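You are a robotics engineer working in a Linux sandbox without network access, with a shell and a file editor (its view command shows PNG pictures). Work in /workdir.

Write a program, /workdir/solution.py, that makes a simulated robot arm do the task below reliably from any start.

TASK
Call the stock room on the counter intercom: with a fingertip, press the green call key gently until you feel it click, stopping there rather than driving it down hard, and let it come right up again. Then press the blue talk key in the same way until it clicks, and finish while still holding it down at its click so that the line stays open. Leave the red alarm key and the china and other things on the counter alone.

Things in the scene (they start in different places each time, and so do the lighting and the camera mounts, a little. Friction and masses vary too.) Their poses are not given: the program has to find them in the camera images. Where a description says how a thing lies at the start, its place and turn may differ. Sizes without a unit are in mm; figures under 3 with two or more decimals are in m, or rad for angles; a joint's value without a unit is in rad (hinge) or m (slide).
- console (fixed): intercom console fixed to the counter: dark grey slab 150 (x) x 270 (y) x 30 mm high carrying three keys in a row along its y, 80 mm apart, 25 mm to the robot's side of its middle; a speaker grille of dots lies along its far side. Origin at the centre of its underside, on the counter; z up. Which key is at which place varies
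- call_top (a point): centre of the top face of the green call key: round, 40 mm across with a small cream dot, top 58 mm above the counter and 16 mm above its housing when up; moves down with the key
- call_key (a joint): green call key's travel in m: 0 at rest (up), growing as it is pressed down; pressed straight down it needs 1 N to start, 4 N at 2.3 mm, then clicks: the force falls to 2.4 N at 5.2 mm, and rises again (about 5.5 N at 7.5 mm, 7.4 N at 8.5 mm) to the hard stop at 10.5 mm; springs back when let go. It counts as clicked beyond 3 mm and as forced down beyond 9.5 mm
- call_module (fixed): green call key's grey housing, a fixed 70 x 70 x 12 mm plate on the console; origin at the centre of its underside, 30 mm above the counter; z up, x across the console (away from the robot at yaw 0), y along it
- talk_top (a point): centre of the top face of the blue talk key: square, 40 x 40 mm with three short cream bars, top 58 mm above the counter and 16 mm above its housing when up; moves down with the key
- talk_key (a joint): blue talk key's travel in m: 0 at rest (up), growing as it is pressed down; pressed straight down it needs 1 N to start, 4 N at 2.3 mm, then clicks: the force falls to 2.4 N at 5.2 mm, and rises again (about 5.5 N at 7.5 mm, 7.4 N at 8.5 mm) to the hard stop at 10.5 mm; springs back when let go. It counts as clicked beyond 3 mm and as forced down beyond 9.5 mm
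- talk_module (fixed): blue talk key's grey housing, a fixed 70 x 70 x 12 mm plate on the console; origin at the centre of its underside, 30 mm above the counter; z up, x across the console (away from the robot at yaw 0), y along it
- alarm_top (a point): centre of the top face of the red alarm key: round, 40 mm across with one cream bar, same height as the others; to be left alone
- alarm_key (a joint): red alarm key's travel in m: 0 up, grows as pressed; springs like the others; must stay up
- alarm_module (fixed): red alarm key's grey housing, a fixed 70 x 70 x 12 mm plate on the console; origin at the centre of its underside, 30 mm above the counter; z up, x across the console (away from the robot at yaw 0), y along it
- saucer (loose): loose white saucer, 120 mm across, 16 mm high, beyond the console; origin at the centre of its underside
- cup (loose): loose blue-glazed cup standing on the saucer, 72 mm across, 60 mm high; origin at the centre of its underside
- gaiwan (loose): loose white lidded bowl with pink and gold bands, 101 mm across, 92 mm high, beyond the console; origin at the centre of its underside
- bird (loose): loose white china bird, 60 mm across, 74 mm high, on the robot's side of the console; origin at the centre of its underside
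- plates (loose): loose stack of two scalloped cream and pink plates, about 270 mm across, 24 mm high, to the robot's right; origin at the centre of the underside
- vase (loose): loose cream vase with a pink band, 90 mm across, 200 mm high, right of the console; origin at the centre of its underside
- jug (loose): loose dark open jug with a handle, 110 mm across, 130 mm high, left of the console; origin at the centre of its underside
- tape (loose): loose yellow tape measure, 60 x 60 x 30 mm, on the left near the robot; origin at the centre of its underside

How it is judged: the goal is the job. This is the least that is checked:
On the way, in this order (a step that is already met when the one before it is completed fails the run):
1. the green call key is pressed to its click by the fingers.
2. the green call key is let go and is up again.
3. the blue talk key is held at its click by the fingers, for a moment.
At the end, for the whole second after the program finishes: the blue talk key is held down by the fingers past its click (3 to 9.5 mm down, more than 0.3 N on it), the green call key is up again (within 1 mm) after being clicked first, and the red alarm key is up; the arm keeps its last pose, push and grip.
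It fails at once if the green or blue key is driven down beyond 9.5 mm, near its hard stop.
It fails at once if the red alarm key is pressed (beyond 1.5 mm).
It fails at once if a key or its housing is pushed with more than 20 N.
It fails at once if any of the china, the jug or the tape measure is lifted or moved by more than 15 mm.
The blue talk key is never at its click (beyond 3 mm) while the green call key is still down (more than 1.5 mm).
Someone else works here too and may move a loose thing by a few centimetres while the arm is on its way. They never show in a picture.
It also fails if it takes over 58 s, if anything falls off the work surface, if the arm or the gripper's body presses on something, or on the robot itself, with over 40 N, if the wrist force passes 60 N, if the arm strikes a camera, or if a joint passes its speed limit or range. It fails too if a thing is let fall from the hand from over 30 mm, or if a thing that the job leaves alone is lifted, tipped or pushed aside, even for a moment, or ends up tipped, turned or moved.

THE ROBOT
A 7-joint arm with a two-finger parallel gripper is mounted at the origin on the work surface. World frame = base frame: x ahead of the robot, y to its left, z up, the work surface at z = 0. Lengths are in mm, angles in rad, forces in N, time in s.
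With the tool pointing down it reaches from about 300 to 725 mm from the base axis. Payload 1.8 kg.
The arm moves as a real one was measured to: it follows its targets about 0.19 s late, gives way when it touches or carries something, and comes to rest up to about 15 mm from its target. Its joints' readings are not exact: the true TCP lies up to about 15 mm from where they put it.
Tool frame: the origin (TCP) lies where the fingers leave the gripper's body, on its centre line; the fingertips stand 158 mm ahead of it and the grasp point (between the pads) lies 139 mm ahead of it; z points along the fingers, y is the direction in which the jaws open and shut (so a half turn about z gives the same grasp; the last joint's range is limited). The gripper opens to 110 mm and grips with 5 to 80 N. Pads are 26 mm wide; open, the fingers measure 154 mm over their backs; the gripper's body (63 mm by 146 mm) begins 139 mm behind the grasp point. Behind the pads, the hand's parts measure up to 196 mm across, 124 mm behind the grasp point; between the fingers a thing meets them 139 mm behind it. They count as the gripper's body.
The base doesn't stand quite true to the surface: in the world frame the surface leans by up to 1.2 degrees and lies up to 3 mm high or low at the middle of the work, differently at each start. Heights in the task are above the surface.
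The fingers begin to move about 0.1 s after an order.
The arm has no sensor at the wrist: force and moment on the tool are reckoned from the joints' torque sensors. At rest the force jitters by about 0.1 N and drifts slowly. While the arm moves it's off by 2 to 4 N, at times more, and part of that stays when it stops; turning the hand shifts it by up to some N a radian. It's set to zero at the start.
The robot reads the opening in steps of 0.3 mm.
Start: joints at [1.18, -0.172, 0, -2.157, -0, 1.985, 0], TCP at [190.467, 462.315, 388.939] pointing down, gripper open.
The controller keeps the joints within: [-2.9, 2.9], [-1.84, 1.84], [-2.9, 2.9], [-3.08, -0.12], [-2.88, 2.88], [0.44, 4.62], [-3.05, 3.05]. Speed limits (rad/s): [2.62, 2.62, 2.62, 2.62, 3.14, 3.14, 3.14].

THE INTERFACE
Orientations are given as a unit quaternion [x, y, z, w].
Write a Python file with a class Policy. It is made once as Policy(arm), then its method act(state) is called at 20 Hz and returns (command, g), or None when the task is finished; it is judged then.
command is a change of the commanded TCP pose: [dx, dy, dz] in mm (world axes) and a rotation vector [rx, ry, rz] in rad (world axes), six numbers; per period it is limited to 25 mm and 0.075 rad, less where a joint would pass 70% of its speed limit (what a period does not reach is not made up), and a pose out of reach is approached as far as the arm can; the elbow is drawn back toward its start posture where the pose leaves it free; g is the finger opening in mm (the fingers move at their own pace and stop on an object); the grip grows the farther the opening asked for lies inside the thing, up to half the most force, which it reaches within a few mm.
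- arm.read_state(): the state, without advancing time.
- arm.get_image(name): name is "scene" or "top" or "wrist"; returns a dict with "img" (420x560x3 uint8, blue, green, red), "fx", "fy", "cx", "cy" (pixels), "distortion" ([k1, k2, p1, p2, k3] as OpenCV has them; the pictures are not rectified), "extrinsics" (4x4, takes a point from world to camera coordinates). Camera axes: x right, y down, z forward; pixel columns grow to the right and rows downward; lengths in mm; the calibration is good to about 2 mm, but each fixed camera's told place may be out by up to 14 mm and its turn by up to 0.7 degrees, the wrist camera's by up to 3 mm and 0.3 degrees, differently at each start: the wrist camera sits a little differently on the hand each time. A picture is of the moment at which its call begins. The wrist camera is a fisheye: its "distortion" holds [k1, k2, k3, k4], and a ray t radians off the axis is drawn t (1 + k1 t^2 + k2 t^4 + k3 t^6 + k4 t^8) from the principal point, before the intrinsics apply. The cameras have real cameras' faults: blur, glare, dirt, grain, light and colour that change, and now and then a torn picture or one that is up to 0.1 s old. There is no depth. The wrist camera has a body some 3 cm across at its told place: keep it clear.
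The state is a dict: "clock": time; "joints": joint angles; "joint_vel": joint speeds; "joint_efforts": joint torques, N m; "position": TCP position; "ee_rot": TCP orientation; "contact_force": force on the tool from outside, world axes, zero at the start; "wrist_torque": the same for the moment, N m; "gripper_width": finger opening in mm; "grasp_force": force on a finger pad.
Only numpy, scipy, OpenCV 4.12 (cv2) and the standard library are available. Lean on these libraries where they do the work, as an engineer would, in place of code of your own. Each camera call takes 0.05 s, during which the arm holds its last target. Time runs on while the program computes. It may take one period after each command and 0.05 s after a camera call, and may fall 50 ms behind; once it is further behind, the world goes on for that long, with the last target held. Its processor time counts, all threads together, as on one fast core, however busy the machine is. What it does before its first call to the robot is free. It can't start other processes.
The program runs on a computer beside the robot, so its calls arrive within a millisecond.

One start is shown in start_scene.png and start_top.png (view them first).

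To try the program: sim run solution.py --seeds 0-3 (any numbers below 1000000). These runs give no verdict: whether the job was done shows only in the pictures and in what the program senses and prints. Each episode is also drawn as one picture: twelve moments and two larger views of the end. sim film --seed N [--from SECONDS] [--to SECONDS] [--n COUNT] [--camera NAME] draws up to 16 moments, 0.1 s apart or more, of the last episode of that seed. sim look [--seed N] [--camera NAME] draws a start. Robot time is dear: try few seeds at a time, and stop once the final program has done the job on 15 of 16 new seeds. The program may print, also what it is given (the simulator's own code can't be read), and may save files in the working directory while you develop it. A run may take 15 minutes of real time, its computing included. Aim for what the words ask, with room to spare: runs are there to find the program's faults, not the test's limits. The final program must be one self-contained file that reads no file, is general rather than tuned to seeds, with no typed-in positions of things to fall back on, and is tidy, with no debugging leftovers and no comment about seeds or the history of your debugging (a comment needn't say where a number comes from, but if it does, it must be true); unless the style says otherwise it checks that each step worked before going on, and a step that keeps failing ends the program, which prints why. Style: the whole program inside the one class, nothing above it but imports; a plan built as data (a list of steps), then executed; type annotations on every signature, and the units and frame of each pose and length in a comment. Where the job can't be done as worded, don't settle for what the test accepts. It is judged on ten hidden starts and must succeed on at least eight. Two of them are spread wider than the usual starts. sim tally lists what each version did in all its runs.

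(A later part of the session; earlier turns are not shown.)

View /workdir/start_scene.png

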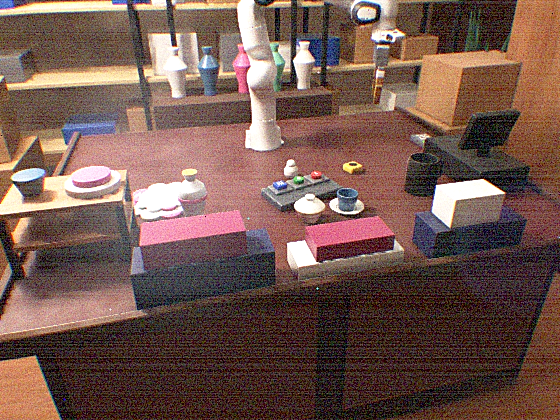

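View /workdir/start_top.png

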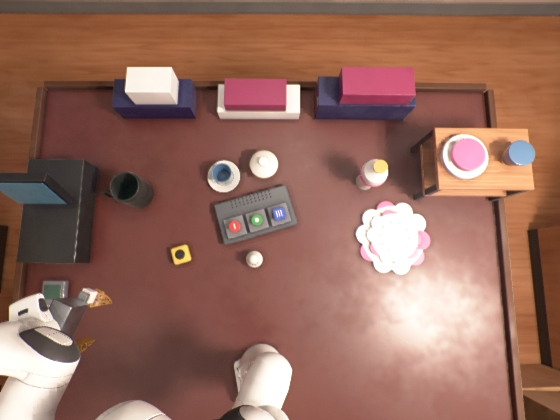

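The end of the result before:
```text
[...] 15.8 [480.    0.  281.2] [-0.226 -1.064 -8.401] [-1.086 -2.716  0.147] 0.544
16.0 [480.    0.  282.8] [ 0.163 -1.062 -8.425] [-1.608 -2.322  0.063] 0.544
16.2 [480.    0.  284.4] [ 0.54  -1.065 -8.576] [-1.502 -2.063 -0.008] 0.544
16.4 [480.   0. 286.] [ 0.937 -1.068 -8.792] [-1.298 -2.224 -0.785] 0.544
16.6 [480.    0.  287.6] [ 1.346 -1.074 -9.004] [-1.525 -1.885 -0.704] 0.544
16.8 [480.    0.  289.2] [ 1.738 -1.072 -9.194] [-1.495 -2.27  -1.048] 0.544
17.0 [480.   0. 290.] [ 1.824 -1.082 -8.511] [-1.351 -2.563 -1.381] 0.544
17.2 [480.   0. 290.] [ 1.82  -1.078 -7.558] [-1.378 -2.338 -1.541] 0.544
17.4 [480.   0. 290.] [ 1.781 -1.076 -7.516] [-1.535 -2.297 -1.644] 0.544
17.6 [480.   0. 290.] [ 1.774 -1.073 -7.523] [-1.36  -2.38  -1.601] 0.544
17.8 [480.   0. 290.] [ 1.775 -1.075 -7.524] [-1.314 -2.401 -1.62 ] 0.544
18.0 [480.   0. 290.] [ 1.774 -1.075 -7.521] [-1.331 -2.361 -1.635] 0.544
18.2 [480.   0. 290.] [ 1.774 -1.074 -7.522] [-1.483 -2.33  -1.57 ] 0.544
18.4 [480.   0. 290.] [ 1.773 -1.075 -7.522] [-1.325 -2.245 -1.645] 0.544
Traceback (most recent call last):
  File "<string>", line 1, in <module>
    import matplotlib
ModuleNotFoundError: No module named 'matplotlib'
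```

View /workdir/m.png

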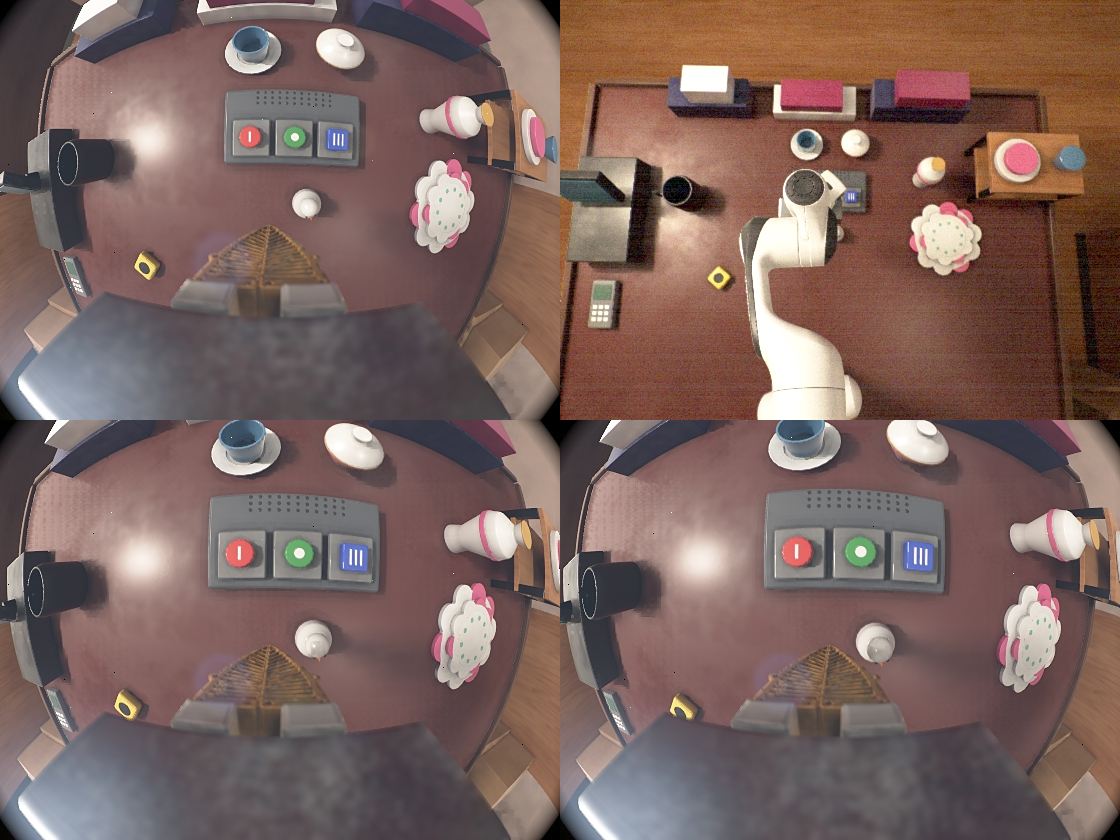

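```bash
cd /workdir; cat > solution.py <<'E'
import itertools
from typing import Any, Generator, Iterator, Optional

import cv2
import numpy as np
from scipy.ndimage import maximum_filter
from scipy.optimize import least_squares
from scipy.spatial.transform import Rotation


class Policy:
    class StepFailed(Exception):
        """A step's check did not pass; the message says why."""

    PERIOD = 0.05
    TIP = np.array([0.0, 0.0, 158.0])
    COLOURS = ("blue", "green", "red")
    KEY_HEIGHT = 58.0
    KEY_PITCH = 80.0
    REACH = 760.0

    def __init__(self, arm: Any) -> None:
        self.arm = arm
        self.state = arm.read_state()
        self.target = np.array(self.state["position"], dtype=float)
        self.attitude = Rotation.from_quat(self.state["ee_rot"])
        self.keys = {}
        self.commands = self.execute()

    def act(self, state: dict) -> Optional[tuple[np.ndarray, float]]:
        self.state = state
        command = next(self.commands, None)
        return None if command is None else (command, 0.0)

    @staticmethod
    def project(shot: dict, points: np.ndarray) -> np.ndarray:
        """Pixels (n x 2) at which world points (n x 3, mm) are drawn in a picture."""
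        to_camera = np.asarray(shot["extrinsics"], dtype=float)
        rays = (points @ to_camera[:3, :3].T + to_camera[:3, 3]).reshape(-1, 1, 3)
        matrix = np.array([[shot["fx"], 0, shot["cx"]], [0, shot["fy"], shot["cy"]], [0, 0, 1.0]])
        distortion = np.asarray(shot["distortion"], dtype=float)
        lens = cv2.fisheye if len(distortion) == 4 else cv2
        return lens.projectPoints(rays, np.zeros(3), np.zeros(3), matrix, distortion)[0].reshape(-1, 2)

    def plan_view(self, shot: dict, centre: np.ndarray, half: float, cell: float) -> tuple[np.ndarray, np.ndarray]:
        ticks = np.arange(-half, half + cell / 2, cell)
        x, y = np.meshgrid(ticks, ticks, indexing="ij")
        grid = centre + np.dstack([x, y, np.zeros_like(x)])
        pixels = self.project(shot, grid.reshape(-1, 3)).reshape(*x.shape, 2).astype(np.float32)
        image = cv2.GaussianBlur(shot["img"].astype(np.float32), (0, 0), 0.7)
        return cv2.remap(image, pixels, None, cv2.INTER_LINEAR), grid

    def key_candidates(self, view: np.ndarray, grid: np.ndarray, cell: float, channel: int) -> list:
        others = np.delete(view, channel, axis=2)
        chroma = (view[..., channel] - others.max(axis=2)) / (view.max(axis=2) + 30.0)
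        ticks = np.arange(-int(36 / cell), int(36 / cell) + 1) * cell
        radius = np.hypot(*np.meshgrid(ticks, ticks))
        face = (radius <= 20).astype(np.float32)
        housing = ((radius >= 27) & (radius <= 35)).astype(np.float32)
        contrast = cv2.filter2D(chroma, -1, face / face.sum() - housing / housing.sum())
        peaks = np.argwhere((contrast == maximum_filter(contrast, int(40 / cell))) & (contrast > 0.04))
        found = [(float(contrast[i, j]), grid[i, j]) for i, j in peaks]
        return [found[k] for k in np.argsort([-c for c, _ in found])[:8]]

    def find_row(self, shot: dict, centre: np.ndarray, half: float, cell: float) -> dict:
        view, grid = self.plan_view(shot, centre, half, cell)
        best_score, best = 0.0, None
        for trio in itertools.product(*(self.key_candidates(view, grid, cell, c) for c in range(3))):
            points = np.array([point for _, point in trio])
            for middle in range(3):
                ends = np.delete(points, middle, axis=0)
                bend = np.linalg.norm(ends.mean(axis=0) - points[middle])
                stretch = abs(np.linalg.norm(ends[0] - ends[1]) / (2 * self.KEY_PITCH) - 1)
                score = np.prod([contrast for contrast, _ in trio])
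                if bend < 10 and stretch < 0.15 and score > best_score:
                    best_score, best = score, points
                    self.dbg = ([round(c, 2) for c, _ in trio], round(bend, 1), round(stretch, 3))
        if best is None:
            raise self.StepFailed("no row of a red, a green and a blue key is in view")
        return dict(zip(self.COLOURS, best))

    def mark_pixel(self, shot: dict, key: np.ndarray) -> np.ndarray:
        centre = key
        for _ in range(3):
            view, grid = self.plan_view(shot, centre, 16.0, 0.5)
            inside = np.linalg.norm(grid - centre, axis=2) <= 16.0
            whiteness = view.min(axis=2)
            low, high = np.percentile(whiteness[inside], [25, 99])
            weight = np.clip((whiteness - low) / max(high - low, 1.0) - 0.35, 0, 0.3) * inside
            if not weight.any():
                raise self.StepFailed("a key's cream mark is not visible")
            centre = np.average(grid.reshape(-1, 3), axis=0, weights=weight.ravel())
        return self.project(shot, centre[None])[0]

    def fit_row(self, shot: dict, rough: dict) -> dict:
        points = np.array(list(rough.values()))
        middle = points.mean(axis=0)
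        axis = points[np.argmax(np.linalg.norm(points - middle, axis=1))] - middle
        axis /= np.linalg.norm(axis)
        along = np.round((points - middle) @ axis / self.KEY_PITCH) * self.KEY_PITCH
        marks = np.array([self.mark_pixel(shot, point) for point in points])

        def row(pose: np.ndarray) -> np.ndarray:
            return pose[:3] + np.outer(along, [np.cos(pose[3]), np.sin(pose[3]), 0.0])

        def misfit(pose: np.ndarray) -> np.ndarray:
            return (self.project(shot, row(pose)) - marks).ravel()

        fit = least_squares(misfit, np.r_[middle, np.arctan2(axis[1], axis[0])])
        self.dbg2 = np.abs(fit.fun).max()
        return dict(zip(rough, row(fit.x)))
E
cat > t1.py <<'E'
import pickle,numpy as np,cv2,time
np.set_printoptions(precision=1,suppress=True,linewidth=150)
from solution import Policy
P=Policy.__new__(Policy)
log,im=pickle.load(open('d/ex1.pk','rb'))
top=im[0][1]
for f in [None,'start_top.png']+[f'pics/look_{i}.png' for i in(1,3)]:
    d=dict(top)
    if f: d['img']=cv2.imread(f)
    t=time.process_time();k=P.find_row(d,np.array([0,0,58.]),760,4); print(k,P.dbg,time.process_time()-t)
    if not f: k0=k
c=np.mean(list(k0.values()),0)
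for i in (3,6,7):
    t=time.process_time();k=P.find_row(im[i][1],c,160,1.5); print(k,P.dbg); print(P.fit_row(im[i][1],k),P.dbg2,time.process_time()-t)
E
python3 t1.py
```

```text
{'blue': array([ 596., -116.,   58.]), 'green': array([600., -36.,  58.]), 'red': array([600.,  44.,  58.])} ([0.32, 0.24, 0.34], np.float64(2.0), np.float64(0.0)) 0.46165108499999996
{'blue': array([536., -72.,  58.]), 'green': array([512.,   4.,  58.]), 'red': array([488.,  84.,  58.])} ([0.26, 0.25, 0.35], np.float64(2.0), np.float64(0.02)) 0.4197547730000002
{'blue': array([624., 112.,  58.]), 'green': array([556., 256.,  58.]), 'red': array([592., 184.,  58.])} ([0.17, 0.19, 0.37], np.float64(2.0), np.float64(0.005)) 0.4207690649999998
{'blue': array([ 516., -144.,   58.]), 'green': array([ 492., -220.,   58.]), 'red': array([544., -68.,  58.])} ([0.29, 0.26, 0.34], np.float64(2.0), np.float64(0.004)) 0.4225812929999999
{'blue': array([ 591.7, -125.5,   58. ]), 'green': array([594.7, -47.5,  58. ]), 'red': array([596.2,  33.5,  58. ])} ([0.28, 0.25, 0.4], np.float64(1.7), np.float64(0.006))
{'blue': array([ 591.7, -126.2,   62.3]), 'green': array([593.9, -46.2,  62.3]), 'red': array([596. ,  33.7,  62.3])} 0.07667778438053574 0.05878026500000022
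{'blue': array([ 591.7, -122.5,   58. ]), 'green': array([593.2, -44.5,  58. ]), 'red': array([594.7,  36.5,  58. ])} ([0.27, 0.26, 0.4], np.float64(1.5), np.float64(0.006))
{'blue': array([ 590.6, -124. ,   62.5]), 'green': array([592.6, -44. ,  62.5]), 'red': array([594.6,  36. ,  62.5])} 0.06143577639693376 0.05509868299999976
{'blue': array([ 590.2, -122.5,   58. ]), 'green': array([593.2, -44.5,  58. ]), 'red': array([594.7,  36.5,  58. ])} ([0.26, 0.26, 0.41], np.float64(1.7), np.float64(0.006))
{'blue': array([ 590.4, -123.5,   62.7]), 'green': array([592.4, -43.5,  62.7]), 'red': array([594.3,  36.5,  62.7])} 0.12407853378323352 0.053960750999999973
```

```bash
cd /workdir; cat solution.py > ex2.py; cat >> ex2.py <<'E'

    def tip(s): return np.array(s.state['position'])+Rotation.from_quat(s.state['ee_rot']).apply(s.TIP)
    def wait(s,T):
        for i in range(int(T*20)): yield np.zeros(6)
    def move(s,d,T,rv=np.zeros(3)):
        t=np.linspace(0,1,int(T*20)+1); u=t**3*(10-15*t+6*t*t)
        for du in np.diff(u):
            s.target+=d*du; yield np.r_[d*du,rv*du]
    def execute(s):
        import pickle
        s.log=[]
        for c in s.ex():
            s.log.append((s.state,s.target.copy(),s.tip())); yield c
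        pickle.dump(s.log,open('d/ex2.pk','wb'))
    def ex(s):
        k=s.find_row(s.arm.get_image('top'),np.array([0,0,58.]),760,4); c=np.mean(list(k.values()),0)
        yield from s.move(np.r_[c[:2]-[60,0]-s.target[:2],0],3,np.array([0,0,-1.18]))
        yield from s.move(np.r_[0,0,58+158+80-s.target[2]],1.2)
        yield from s.wait(.8)
        sh=s.arm.get_image('wrist'); k=s.fit_row(sh,s.find_row(sh,c,160,1.5)); print(k)
        for col,v in (('green',3.),('blue',5.)):
            yield from s.move(k[col]+[0,0,60]-s.tip(),1.2); yield from s.wait(.5)
            yield from s.move(k[col]+[0,0,20]-s.tip(),1.); 
            F=[];z0=None
            while 1:
                yield np.r_[0,0,-v/20,0,0,0]; s.target[2]-=v/20
                z=s.tip()[2]; f=s.state['contact_force'][2]; F.append(f)
                if z0 is None and z<k[col][2]+8 and f>np.median(F[-30:])+2: z0=z+.8; print(col,s.state['clock'],s.tip()-k[col])
                if z0 and z<z0-6 or z<k[col][2]-15: break
            yield from s.wait(1.5)
            if col=='green':
                yield from s.move(np.r_[0,0,25.],2.5); yield from s.move(np.r_[0,0,40.],.8); yield from s.wait(.5)
E
sim run ex2.py --seeds 3; python3 -c "
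import pickle,numpy as np
np.set_printoptions(precision=2,suppress=True,linewidth=150)
L=pickle.load(open('d/ex2.pk','rb'))
for i,(st,p,t) in enumerate(L):
  if t[2]<85 and (i%2==0): print(round(st['clock'],2),round(p[2]-158,2),t,st['contact_force'],round(st['gripper_width'],1))
"
```

```text
seed 3: stopped at 58.00 s: out of time (58.0 s, 0.17 s of it while the program computed)
  peaks (forces smoothed over 0.04 s; joint_speed as a share of its limit): {'wrist_N': 39.77, 'joint_speed': 0.26}
  printed:
    {'blue': array([ 495.27573581, -124.39289141,   60.13753092]), 'green': array([ 469.29172478, -200.0555055 ,   60.13753092]), 'red': array([521.25974684, -48.73027732,  60.13753092])}
    blue 48.7667 [ -4.2131418    2.45371628 -10.74564317]
seed 3 drawn, picture: /workdir/pics/film_2_3.png
1 run
Traceback (most recent call last):
  File "<string>", line 4, in <module>
    L=pickle.load(open('d/ex2.pk','rb'))
                  ~~~~^^^^^^^^^^^^^^^^^
FileNotFoundError: [Errno 2] No such file or directory: 'd/ex2.pk'
```

View /workdir/pics/film_2_3.png

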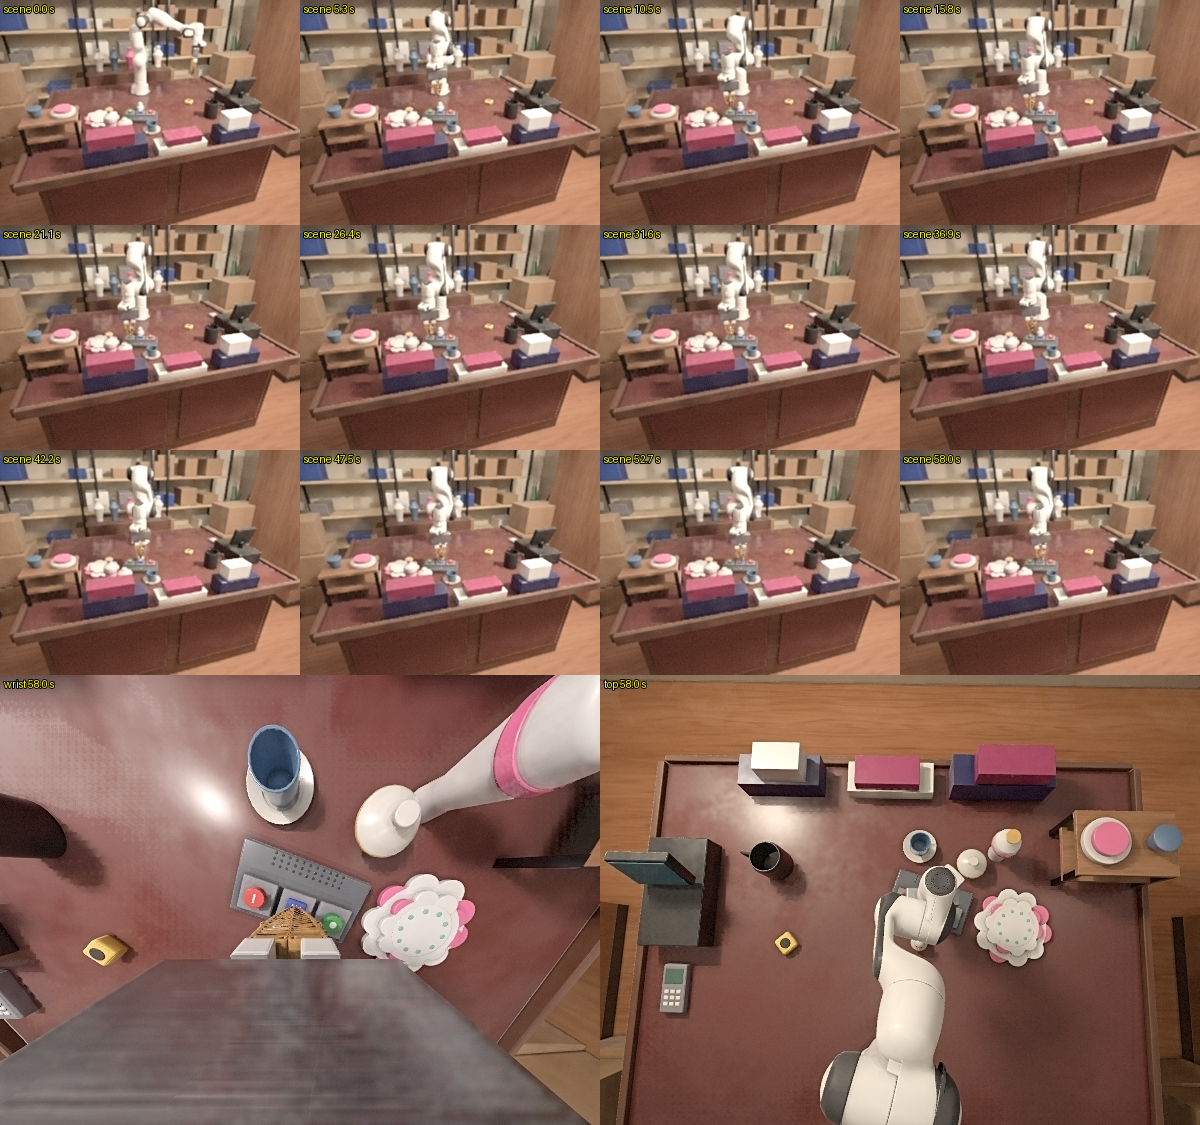

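```bash
cd /workdir; python3 - <<'E'
s=open('ex2.py').read()
s=s.replace("F.append(f)","F.append(f) if z>k[col][2]+7 else 0").replace("np.median(F[-30:])","np.median(F[-15:])").replace("or z<k[col][2]-15","or z<k[col][2]-15 or f>np.median(F[-15:])+6.5").replace("('green',3.)","('green',4.)").replace("('blue',5.)","('blue',6.)")
open('ex2.py','w').write(s)
E
sim run ex2.py --seeds 3; python3 -c "
import pickle,numpy as np
np.set_printoptions(precision=2,suppress=True,linewidth=150)
L=pickle.load(open('d/ex2.pk','rb'))
for i,(st,p,t) in enumerate(L):
  if t[2]<85 and (i%2==0): print(round(st['clock'],2),round(p[2]-158,2),t,st['contact_force'],round(st['gripper_width'],1))
"
```

```text
seed 3: ran (35.07 s, 0.17 s of it while the program computed)
  peaks (forces smoothed over 0.04 s; joint_speed as a share of its limit): {'wrist_N': 4.42, 'joint_speed': 0.26}
  printed:
    {'blue': array([ 495.27573581, -124.39289141,   60.13753092]), 'green': array([ 469.29172478, -200.0555055 ,   60.13753092]), 'red': array([521.25974684, -48.73027732,  60.13753092])}
    green 15.6667 [ 4.56592337 -0.91678434 -3.69583922]
    blue 30.7167 [-7.9493301   2.98610019 -2.35264591]
seed 3 drawn, picture: /workdir/pics/film_3_3.png
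1 run
7.97 81.62 [ 471.46 -201.29   84.22] [ 0.72 -1.74 -0.45] 0.5
8.07 81.22 [ 471.63 -201.49   81.72] [ 0.28 -1.76 -0.18] 0.5
8.17 80.82 [ 471.78 -201.56   81.08] [ 0.06 -1.84 -0.25] 0.5
8.27 80.42 [ 472.02 -201.61   81.13] [ 0.1  -1.91 -0.1 ] 0.5
8.37 80.02 [ 472.18 -201.63   81.15] [-0.13 -2.   -0.26] 0.5
8.47 79.62 [ 472.3  -201.62   81.17] [-0.18 -1.99 -0.27] 0.5
8.57 79.22 [ 472.4  -201.6    81.16] [-0.21 -1.9  -0.5 ] 0.5
8.67 78.82 [ 472.51 -201.6    81.06] [-0.19 -1.85 -0.38] 0.5
8.77 78.42 [ 472.6 -201.6   80.8] [-0.21 -1.72 -0.47] 0.5
8.87 78.02 [ 472.68 -201.6    80.42] [-0.27 -1.67 -0.64] 0.5
8.97 77.62 [ 472.75 -201.6    79.99] [-0.11 -1.61 -0.55] 0.5
9.07 77.22 [ 472.82 -201.61   79.55] [-0.11 -1.33 -0.52] 0.5
9.17 76.82 [ 472.9  -201.61   79.14] [-0.23 -1.51 -0.4 ] 0.5
9.27 76.42 [ 472.98 -201.61   78.76] [-0.46 -1.6  -0.29] 0.5
9.37 76.02 [ 473.06 -201.62   78.38] [-0.6  -1.5  -0.41] 0.5
9.47 75.62 [ 473.14 -201.63   78.01] [-0.63 -1.51 -0.33] 0.5
9.57 75.22 [ 473.21 -201.63   77.63] [-0.35 -1.56 -0.14] 0.5
9.67 74.82 [ 473.26 -201.62   77.24] [-0.35 -1.48 -0.15] 0.5
9.77 74.42 [ 473.28 -201.6    76.83] [-0.25 -1.57  0.06] 0.5
9.87 74.02 [ 473.3  -201.58   76.42] [-0.46 -1.45 -0.18] 0.5
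9.97 73.62 [ 473.31 -201.56   76.01] [-0.29 -1.68 -0.  ] 0.5
10.07 73.22 [ 473.32 -201.54   75.61] [-0.23 -1.3  -0.05] 0.5
10.17 72.82 [ 473.33 -201.51   75.21] [-0.09 -1.46  0.15] 0.5
10.27 72.42 [ 473.35 -201.49   74.81] [-0.29 -1.74 -0.03] 0.5
10.37 72.02 [ 473.36 -201.48   74.41] [-0.52 -1.65 -0.16] 0.5
10.47 71.62 [ 473.37 -201.46   74.01] [-0.67 -1.54 -0.08] 0.5
10.57 71.22 [ 473.39 -201.43   73.6 ] [-0.6  -1.41 -0.09] 0.5
10.67 70.82 [ 473.4  -201.42   73.21] [-0.42 -1.65 -0.15] 0.5
10.77 70.42 [ 473.41 -201.4    72.8 ] [-0.37 -1.63 -0.18] 0.5
10.87 70.02 [ 473.42 -201.38   72.4 ] [-0.39 -1.64 -0.17] 0.5
10.97 69.62 [ 473.44 -201.36   72.  ] [-0.46 -1.41 -0.07] 0.5
11.07 69.22 [ 473.44 -201.35   71.6 ] [-0.39 -1.55 -0.11] 0.5
11.17 68.82 [ 473.45 -201.33   71.19] [-0.28 -1.54 -0.07] 0.5
11.27 68.42 [ 473.47 -201.31   70.8 ] [-0.48 -1.63 -0.21] 0.5
11.37 68.02 [ 473.48 -201.3    70.39] [-0.43 -1.45 -0.1 ] 0.5
11.47 67.62 [ 473.49 -201.28   69.99] [-0.52 -1.42 -0.48] 0.5
11.57 67.22 [ 473.5  -201.26   69.59] [-0.72 -1.44 -0.5 ] 0.5
11.67 66.82 [ 473.51 -201.25   69.19] [-0.57 -1.44 -0.54] 0.5
11.77 66.42 [ 473.52 -201.23   68.79] [-0.7  -1.69 -0.52] 0.5
11.87 66.02 [ 473.53 -201.22   68.39] [-0.63 -1.67 -0.69] 0.5
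11.97 65.62 [ 473.54 -201.21   67.99] [-0.51 -1.53 -0.61] 0.5
12.07 65.22 [ 473.55 -201.2    67.59] [-0.64 -1.6  -0.72] 0.5
12.17 64.82 [ 473.56 -201.18   67.19] [-0.36 -1.57 -0.94] 0.5
12.27 64.42 [ 473.56 -201.17   66.79] [-0.54 -1.48 -0.67] 0.5
12.37 64.02 [ 473.57 -201.16   66.38] [-0.51 -1.68 -0.62] 0.5
12.47 63.62 [ 473.58 -201.14   65.99] [-0.56 -1.73 -0.69] 0.5
12.57 63.22 [ 473.59 -201.14   65.59] [-0.46 -1.31 -0.73] 0.5
12.67 62.82 [ 473.6  -201.12   65.19] [-0.55 -1.44 -0.93] 0.5
12.77 62.42 [ 473.61 -201.11   64.79] [-0.6  -1.52 -0.72] 0.5
12.87 62.02 [ 473.61 -201.1    64.38] [-0.81 -1.38 -0.71] 0.5
12.97 61.62 [ 473.62 -201.09   63.98] [-0.72 -1.42 -1.13] 0.5
13.07 61.22 [ 473.62 -201.08   63.58] [-0.77 -1.1  -1.18] 0.5
13.17 60.82 [ 473.63 -201.07   63.18] [-0.86 -1.26 -0.9 ] 0.5
13.27 60.42 [ 473.64 -201.06   62.78] [-0.8  -1.35 -1.15] 0.5
13.37 60.02 [ 473.65 -201.05   62.38] [-0.7  -1.19 -1.29] 0.5
13.47 59.62 [ 473.66 -201.04   61.98] [-0.64 -1.25 -1.09] 0.5
13.57 59.22 [ 473.66 -201.03   61.58] [-0.64 -1.01 -1.16] 0.5
13.67 58.82 [ 473.67 -201.03   61.18] [-0.33 -0.93 -1.15] 0.5
13.77 58.42 [ 473.68 -201.02   60.78] [-0.76 -1.22 -1.06] 0.5
13.87 58.02 [ 473.68 -201.01   60.38] [-0.51 -1.01 -1.14] 0.5
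13.97 57.62 [ 473.69 -201.     59.98] [-0.49 -1.05 -0.94] 0.5
14.07 57.22 [ 473.69 -200.99   59.58] [-0.61 -0.8  -0.99] 0.5
14.17 56.82 [ 473.69 -200.99   59.18] [-0.69 -0.63 -0.99] 0.5
14.27 56.42 [ 473.71 -200.98   58.78] [-0.75 -0.68 -0.99] 0.5
14.37 56.02 [ 473.71 -200.97   58.38] [-0.42 -0.81 -1.04] 0.5
14.47 55.62 [ 473.72 -200.97   57.98] [-0.52 -0.95 -1.  ] 0.5
14.57 55.22 [ 473.74 -200.96   57.59] [-0.77 -0.78 -0.94] 0.5
14.67 54.82 [ 473.8  -200.98   57.42] [-1.11 -0.63 -0.5 ] 0.5
14.77 54.42 [ 473.8  -200.98   57.41] [-1.37 -0.78 -0.51] 0.5
14.87 54.02 [ 473.8  -200.98   57.35] [-1.36 -0.81 -0.22] 0.5
14.97 53.62 [ 473.8  -200.98   57.28] [-1.47 -0.64 -0.13] 0.5
15.07 53.22 [ 473.81 -200.98   57.19] [-1.5  -0.82 -0.02] 0.5
15.17 52.82 [ 473.82 -200.97   57.05] [-1.45 -0.69  0.21] 0.5
15.27 52.42 [ 473.83 -200.97   56.92] [-1.51 -0.78  0.6 ] 0.5
15.37 52.02 [ 473.83 -200.97   56.8 ] [-1.49 -0.85  0.87] 0.5
15.47 51.62 [ 473.84 -200.98   56.68] [-1.46 -0.74  0.79] 0.5
15.57 51.22 [ 473.85 -200.97   56.56] [-1.52 -0.89  1.02] 0.5
15.67 50.82 [ 473.86 -200.97   56.44] [-1.33 -0.77  1.41] 0.5
15.77 50.42 [ 473.86 -200.97   56.31] [-1.19 -0.67  1.48] 0.5
15.87 50.02 [ 473.87 -200.97   56.19] [-1.35 -0.76  1.65] 0.5
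15.97 49.62 [ 473.87 -200.97   56.06] [-1.45 -0.86  2.03] 0.5
16.07 49.22 [ 473.89 -200.96   55.94] [-1.44 -0.84  1.98] 0.5
16.17 48.82 [ 473.89 -200.96   55.8 ] [-1.45 -0.88  2.32] 0.5
16.27 48.42 [ 473.9  -200.96   55.66] [-1.57 -0.86  2.68] 0.5
16.37 48.02 [ 473.9  -200.96   55.52] [-1.62 -0.9   2.77] 0.5
16.47 47.62 [ 473.91 -200.96   55.36] [-1.73 -0.91  3.02] 0.5
16.57 47.22 [ 473.91 -200.96   55.19] [-1.69 -0.89  3.07] 0.5
16.67 46.82 [ 473.92 -200.95   55.01] [-1.93 -0.89  3.18] 0.5
16.77 46.42 [ 473.92 -200.95   54.8 ] [-2.11 -0.97  3.2 ] 0.5
16.87 46.02 [ 473.93 -200.95   54.56] [-2.17 -0.97  3.08] 0.5
16.97 45.62 [ 473.94 -200.94   54.27] [-2.22 -0.81  3.26] 0.5
17.07 45.22 [ 473.95 -200.94   53.88] [-2.02 -0.74  3.14] 0.5
17.17 44.82 [ 473.95 -200.93   53.31] [-1.58 -0.73  2.81] 0.5
17.27 44.42 [ 473.96 -200.92   52.41] [-1.14 -0.72  2.09] 0.5
17.37 44.02 [ 473.98 -200.9    51.16] [-1.46 -0.54  2.55] 0.5
17.47 44.02 [ 474.03 -200.9    50.3 ] [-1.77 -0.35  3.32] 0.5
17.57 44.02 [ 474.04 -200.91   50.22] [-1.82 -0.22  3.51] 0.5
17.67 44.02 [ 474.03 -200.9    50.22] [-1.74 -0.36  3.43] 0.5
17.77 44.02 [ 474.04 -200.9    50.22] [-1.74 -0.17  3.7 ] 0.5
17.87 44.02 [ 474.03 -200.9    50.22] [-1.81 -0.26  3.52] 0.5
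17.97 44.02 [ 474.04 -200.9    50.22] [-1.67 -0.28  3.61] 0.5
18.07 44.02 [ 474.03 -200.9    50.22] [-1.73 -0.41  3.74] 0.5
18.17 44.02 [ 474.03 -200.9    50.22] [-1.64 -0.19  3.59] 0.5
18.27 44.02 [ 474.03 -200.9    50.22] [-1.68 -0.27  3.66] 0.5
18.37 44.02 [ 474.04 -200.9    50.22] [-1.67 -0.27  3.7 ] 0.5
18.47 44.02 [ 474.03 -200.9    50.22] [-1.67 -0.33  3.63] 0.5
18.57 44.02 [ 474.04 -200.9    50.22] [-1.57 -0.29  3.71] 0.5
18.67 44.02 [ 474.03 -200.9    50.22] [-1.52 -0.24  3.59] 0.5
18.77 44.02 [ 474.04 -200.9    50.22] [-1.65 -0.21  3.72] 0.5
18.87 44.02 [ 474.03 -200.9    50.21] [-1.61 -0.34  3.68] 0.5
18.97 44.07 [ 474.04 -200.9    50.22] [-1.59 -0.17  3.66] 0.5
19.07 44.23 [ 474.04 -200.9    50.22] [-1.55 -0.29  3.48] 0.5
19.17 44.57 [ 474.04 -200.9    50.22] [-1.54 -0.33  3.6 ] 0.5
19.27 45.11 [ 474.04 -200.9    50.22] [-1.75 -0.25  3.69] 0.5
19.37 45.88 [ 474.04 -200.9    50.22] [-1.62 -0.26  3.6 ] 0.5
19.47 46.88 [ 474.04 -200.9    50.22] [-1.59 -0.2   3.7 ] 0.5
19.57 48.09 [ 474.04 -200.9    50.22] [-1.67 -0.26  3.55] 0.5
19.67 49.51 [ 474.04 -200.9    50.22] [-1.64 -0.32  3.52] 0.5
19.77 51.1 [ 474.04 -200.9    50.22] [-1.56 -0.29  3.65] 0.5
19.87 52.83 [ 474.04 -200.9    50.23] [-1.61 -0.33  3.55] 0.5
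19.97 54.65 [ 474.14 -200.94   50.43] [-2.22  0.06  3.29] 0.5
20.07 56.52 [ 474.35 -201.04   50.84] [-2.71  0.3   2.44] 0.5
20.17 58.38 [ 474.62 -201.15   51.39] [-2.43  0.04  1.77] 0.5
20.27 60.2 [ 475.04 -201.32   52.2 ] [-2.74 -0.55  0.9 ] 0.5
20.37 61.93 [ 475.7  -201.59   53.53] [-3.6   0.33  1.41] 0.5
20.47 63.52 [ 476.31 -201.86   55.64] [-3.43  0.2   0.37] 0.5
20.57 64.94 [ 477.06 -202.16   57.66] [-1.06 -0.76 -2.46] 0.5
20.67 66.16 [ 477.29 -202.19   58.07] [-1.14 -0.93 -2.86] 0.5
20.77 67.16 [ 477.32 -202.15   58.09] [-1.33 -0.79 -2.95] 0.5
20.87 67.92 [ 477.42 -202.18   58.29] [-1.02 -0.76 -2.89] 0.5
20.97 68.47 [ 477.69 -202.29   58.85] [-0.89 -0.69 -2.95] 0.5
21.07 68.8 [ 478.03 -202.43   59.61] [-0.84 -0.87 -3.03] 0.5
21.17 68.97 [ 478.18 -202.5    60.34] [-1.07 -1.01 -2.79] 0.5
21.27 69.01 [ 478.21 -202.51   60.9 ] [-1.17 -0.99 -2.9 ] 0.5
21.37 69.11 [ 478.2  -202.5    61.23] [-0.81 -1.06 -2.63] 0.5
21.47 70.97 [ 478.19 -202.49   61.35] [-0.81 -1.13 -2.67] 0.5
21.57 76.22 [ 478.13 -202.47   61.43] [-0.7  -1.41 -2.75] 0.5
21.67 84.38 [ 477.95 -202.4    62.23] [-0.61 -1.19 -3.08] 0.5
21.77 93.66 [ 477.87 -202.4    65.19] [-0.31 -1.4  -2.65] 0.5
21.87 101.82 [ 478.14 -202.56   71.26] [ 0.14 -1.02 -2.53] 0.5
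21.97 107.07 [ 478.71 -202.83   80.  ] [-0.13 -1.19 -2.31] 0.5
25.97 82.11 [ 487.12 -121.69   84.96] [ 0.05 -1.33 -0.47] 0.5
26.07 81.51 [ 487.05 -121.65   84.36] [-0.14 -1.37 -0.67] 0.5
26.17 80.91 [ 487.02 -121.63   83.7 ] [-0.01 -1.04 -0.44] 0.5
26.27 80.31 [ 487.01 -121.62   83.04] [-0.3  -1.05 -0.56] 0.5
26.37 79.71 [ 487.01 -121.62   82.4 ] [-0.24 -1.12 -0.58] 0.5
26.47 79.11 [ 487.02 -121.61   81.79] [-0.13 -0.94 -0.29] 0.5
26.57 78.51 [ 487.04 -121.61   81.2 ] [ 0.   -1.   -0.51] 0.5
26.67 77.91 [ 487.05 -121.6    80.61] [ 0.17 -1.13 -0.42] 0.5
26.77 77.31 [ 487.05 -121.59   80.01] [ 0.03 -1.28 -0.49] 0.5
26.87 76.71 [ 487.06 -121.58   79.42] [ 0.09 -1.41 -0.47] 0.5
26.97 76.11 [ 487.06 -121.58   78.82] [ 0.23 -1.3  -0.39] 0.5
27.07 75.51 [ 487.07 -121.57   78.22] [ 0.31 -1.57 -0.38] 0.5
27.17 74.91 [ 487.08 -121.56   77.62] [ 0.36 -1.74 -0.51] 0.5
27.27 74.31 [ 487.08 -121.56   77.02] [ 0.13 -1.85 -0.32] 0.5
27.37 73.71 [ 487.08 -121.55   76.42] [ 0.19 -2.   -0.47] 0.5
27.47 73.11 [ 487.09 -121.55   75.82] [-0.12 -1.8  -0.8 ] 0.5
27.57 72.51 [ 487.09 -121.54   75.22] [-0.25 -1.77 -1.06] 0.5
27.67 71.91 [ 487.1  -121.53   74.62] [-0.19 -2.15 -0.96] 0.5
27.77 71.31 [ 487.1  -121.52   74.02] [-0.14 -2.28 -1.19] 0.5
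27.87 70.71 [ 487.11 -121.53   73.43] [-0.19 -2.77 -0.91] 0.5
27.97 70.11 [ 487.12 -121.51   72.83] [-0.07 -2.83 -0.7 ] 0.5
28.07 69.51 [ 487.12 -121.51   72.22] [-0.43 -2.89 -0.83] 0.5
28.17 68.91 [ 487.13 -121.5    71.62] [-0.41 -2.6  -0.8 ] 0.5
28.27 68.31 [ 487.13 -121.5    71.03] [-0.39 -2.87 -0.75] 0.5
28.37 67.71 [ 487.13 -121.49   70.42] [-0.17 -2.77 -0.82] 0.5
28.47 67.11 [ 487.14 -121.49   69.83] [-0.13 -2.62 -0.96] 0.5
28.57 66.51 [ 487.15 -121.48   69.23] [ 0.11 -2.57 -0.97] 0.5
28.67 65.91 [ 487.15 -121.48   68.63] [ 0.1  -2.5  -0.79] 0.5
28.77 65.31 [ 487.16 -121.48   68.03] [ 0.15 -2.31 -0.84] 0.5
28.87 64.71 [ 487.16 -121.47   67.43] [ 0.18 -2.17 -0.99] 0.5
28.97 64.11 [ 487.17 -121.47   66.83] [ 0.28 -2.46 -1.07] 0.5
29.07 63.51 [ 487.17 -121.46   66.23] [ 0.4  -2.4  -0.75] 0.5
29.17 62.91 [ 487.18 -121.45   65.63] [ 0.32 -1.98 -0.86] 0.5
29.27 62.31 [ 487.18 -121.45   65.03] [-0.01 -2.23 -0.83] 0.5
29.37 61.71 [ 487.19 -121.44   64.43] [-0.06 -2.08 -0.75] 0.5
29.47 61.11 [ 487.2  -121.44   63.84] [ 0.17 -2.08 -0.62] 0.5
29.57 60.51 [ 487.2  -121.44   63.23] [ 0.56 -1.92 -0.55] 0.5
29.67 59.91 [ 487.2  -121.43   62.63] [ 0.72 -1.85 -0.38] 0.5
29.77 59.31 [ 487.22 -121.42   62.04] [ 0.6  -1.74 -0.44] 0.5
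29.87 58.71 [ 487.22 -121.41   61.43] [ 0.43 -1.61 -0.15] 0.5
29.97 58.11 [ 487.23 -121.41   60.84] [ 0.67 -1.77  0.12] 0.5
30.07 57.51 [ 487.23 -121.41   60.24] [ 0.53 -1.82  0.37] 0.5
30.17 56.91 [ 487.23 -121.41   59.64] [ 0.61 -1.94  0.43] 0.5
30.27 56.31 [ 487.24 -121.4    59.04] [ 0.72 -1.96  0.19] 0.5
30.37 55.71 [ 487.24 -121.39   58.44] [ 0.86 -1.98 -0.07] 0.5
30.47 55.11 [ 487.32 -121.4    57.96] [ 0.56 -2.18  0.9 ] 0.5
30.57 54.51 [ 487.34 -121.41   57.91] [ 0.34 -2.01  0.95] 0.5
30.67 53.91 [ 487.34 -121.41   57.86] [ 0.41 -2.01  1.14] 0.5
30.77 53.31 [ 487.34 -121.4    57.7 ] [ 0.35 -2.06  1.4 ] 0.5
30.87 52.71 [ 487.34 -121.4    57.49] [ 0.2  -1.89  1.7 ] 0.5
30.97 52.11 [ 487.35 -121.39   57.29] [ 0.2  -1.8   2.26] 0.5
31.07 51.51 [ 487.37 -121.39   57.12] [ 0.06 -1.82  2.39] 0.5
31.17 50.91 [ 487.37 -121.39   56.94] [ 0.07 -1.94  2.74] 0.5
31.27 50.31 [ 487.38 -121.39   56.75] [ 0.08 -1.86  2.96] 0.5
31.37 49.71 [ 487.39 -121.39   56.55] [-0.25 -1.75  3.11] 0.5
31.47 49.11 [ 487.4  -121.38   56.35] [-0.15 -1.7   3.34] 0.5
31.57 48.51 [ 487.4  -121.38   56.13] [-0.23 -1.72  3.67] 0.5
31.67 47.91 [ 487.41 -121.37   55.9 ] [-0.29 -1.8   3.81] 0.5
31.77 47.31 [ 487.42 -121.37   55.64] [-0.3  -1.9   4.27] 0.5
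31.87 46.71 [ 487.43 -121.36   55.33] [-0.52 -1.89  4.38] 0.5
31.97 46.11 [ 487.44 -121.36   54.95] [-0.24 -1.7   4.09] 0.5
32.07 45.51 [ 487.44 -121.35   54.43] [-0.08 -1.4   3.88] 0.5
32.17 44.91 [ 487.46 -121.34   53.65] [-0.04 -1.74  3.2 ] 0.5
32.27 44.31 [ 487.47 -121.31   52.37] [-0.04 -1.66  2.22] 0.5
32.37 44.31 [ 487.52 -121.31   50.99] [-0.68 -2.06  2.95] 0.5
32.47 44.31 [ 487.54 -121.3    50.58] [-1.12 -1.7   3.99] 0.5
32.57 44.31 [ 487.54 -121.3    50.58] [-1.2  -1.87  4.08] 0.5
32.67 44.31 [ 487.54 -121.31   50.58] [-1.1  -1.93  3.76] 0.5
32.77 44.31 [ 487.54 -121.3    50.59] [-1.12 -1.83  4.03] 0.5
32.87 44.31 [ 487.54 -121.3    50.58] [-1.18 -2.02  3.75] 0.5
32.97 44.31 [ 487.54 -121.3    50.58] [-1.02 -1.84  3.79] 0.5
33.07 44.31 [ 487.54 -121.3    50.58] [-1.07 -1.7   3.96] 0.5
33.17 44.31 [ 487.54 -121.3    50.58] [-1.08 -1.68  3.9 ] 0.5
33.27 44.31 [ 487.54 -121.31   50.58] [-1.02 -1.72  3.82] 0.5
33.37 44.31 [ 487.55 -121.3    50.59] [-1.   -1.73  3.99] 0.5
33.47 44.31 [ 487.54 -121.31   50.59] [-1.12 -1.86  3.97] 0.5
33.57 44.31 [ 487.54 -121.3    50.58] [-0.97 -1.83  3.9 ] 0.5
33.67 44.31 [ 487.54 -121.3    50.58] [-1.09 -1.82  3.8 ] 0.5
```

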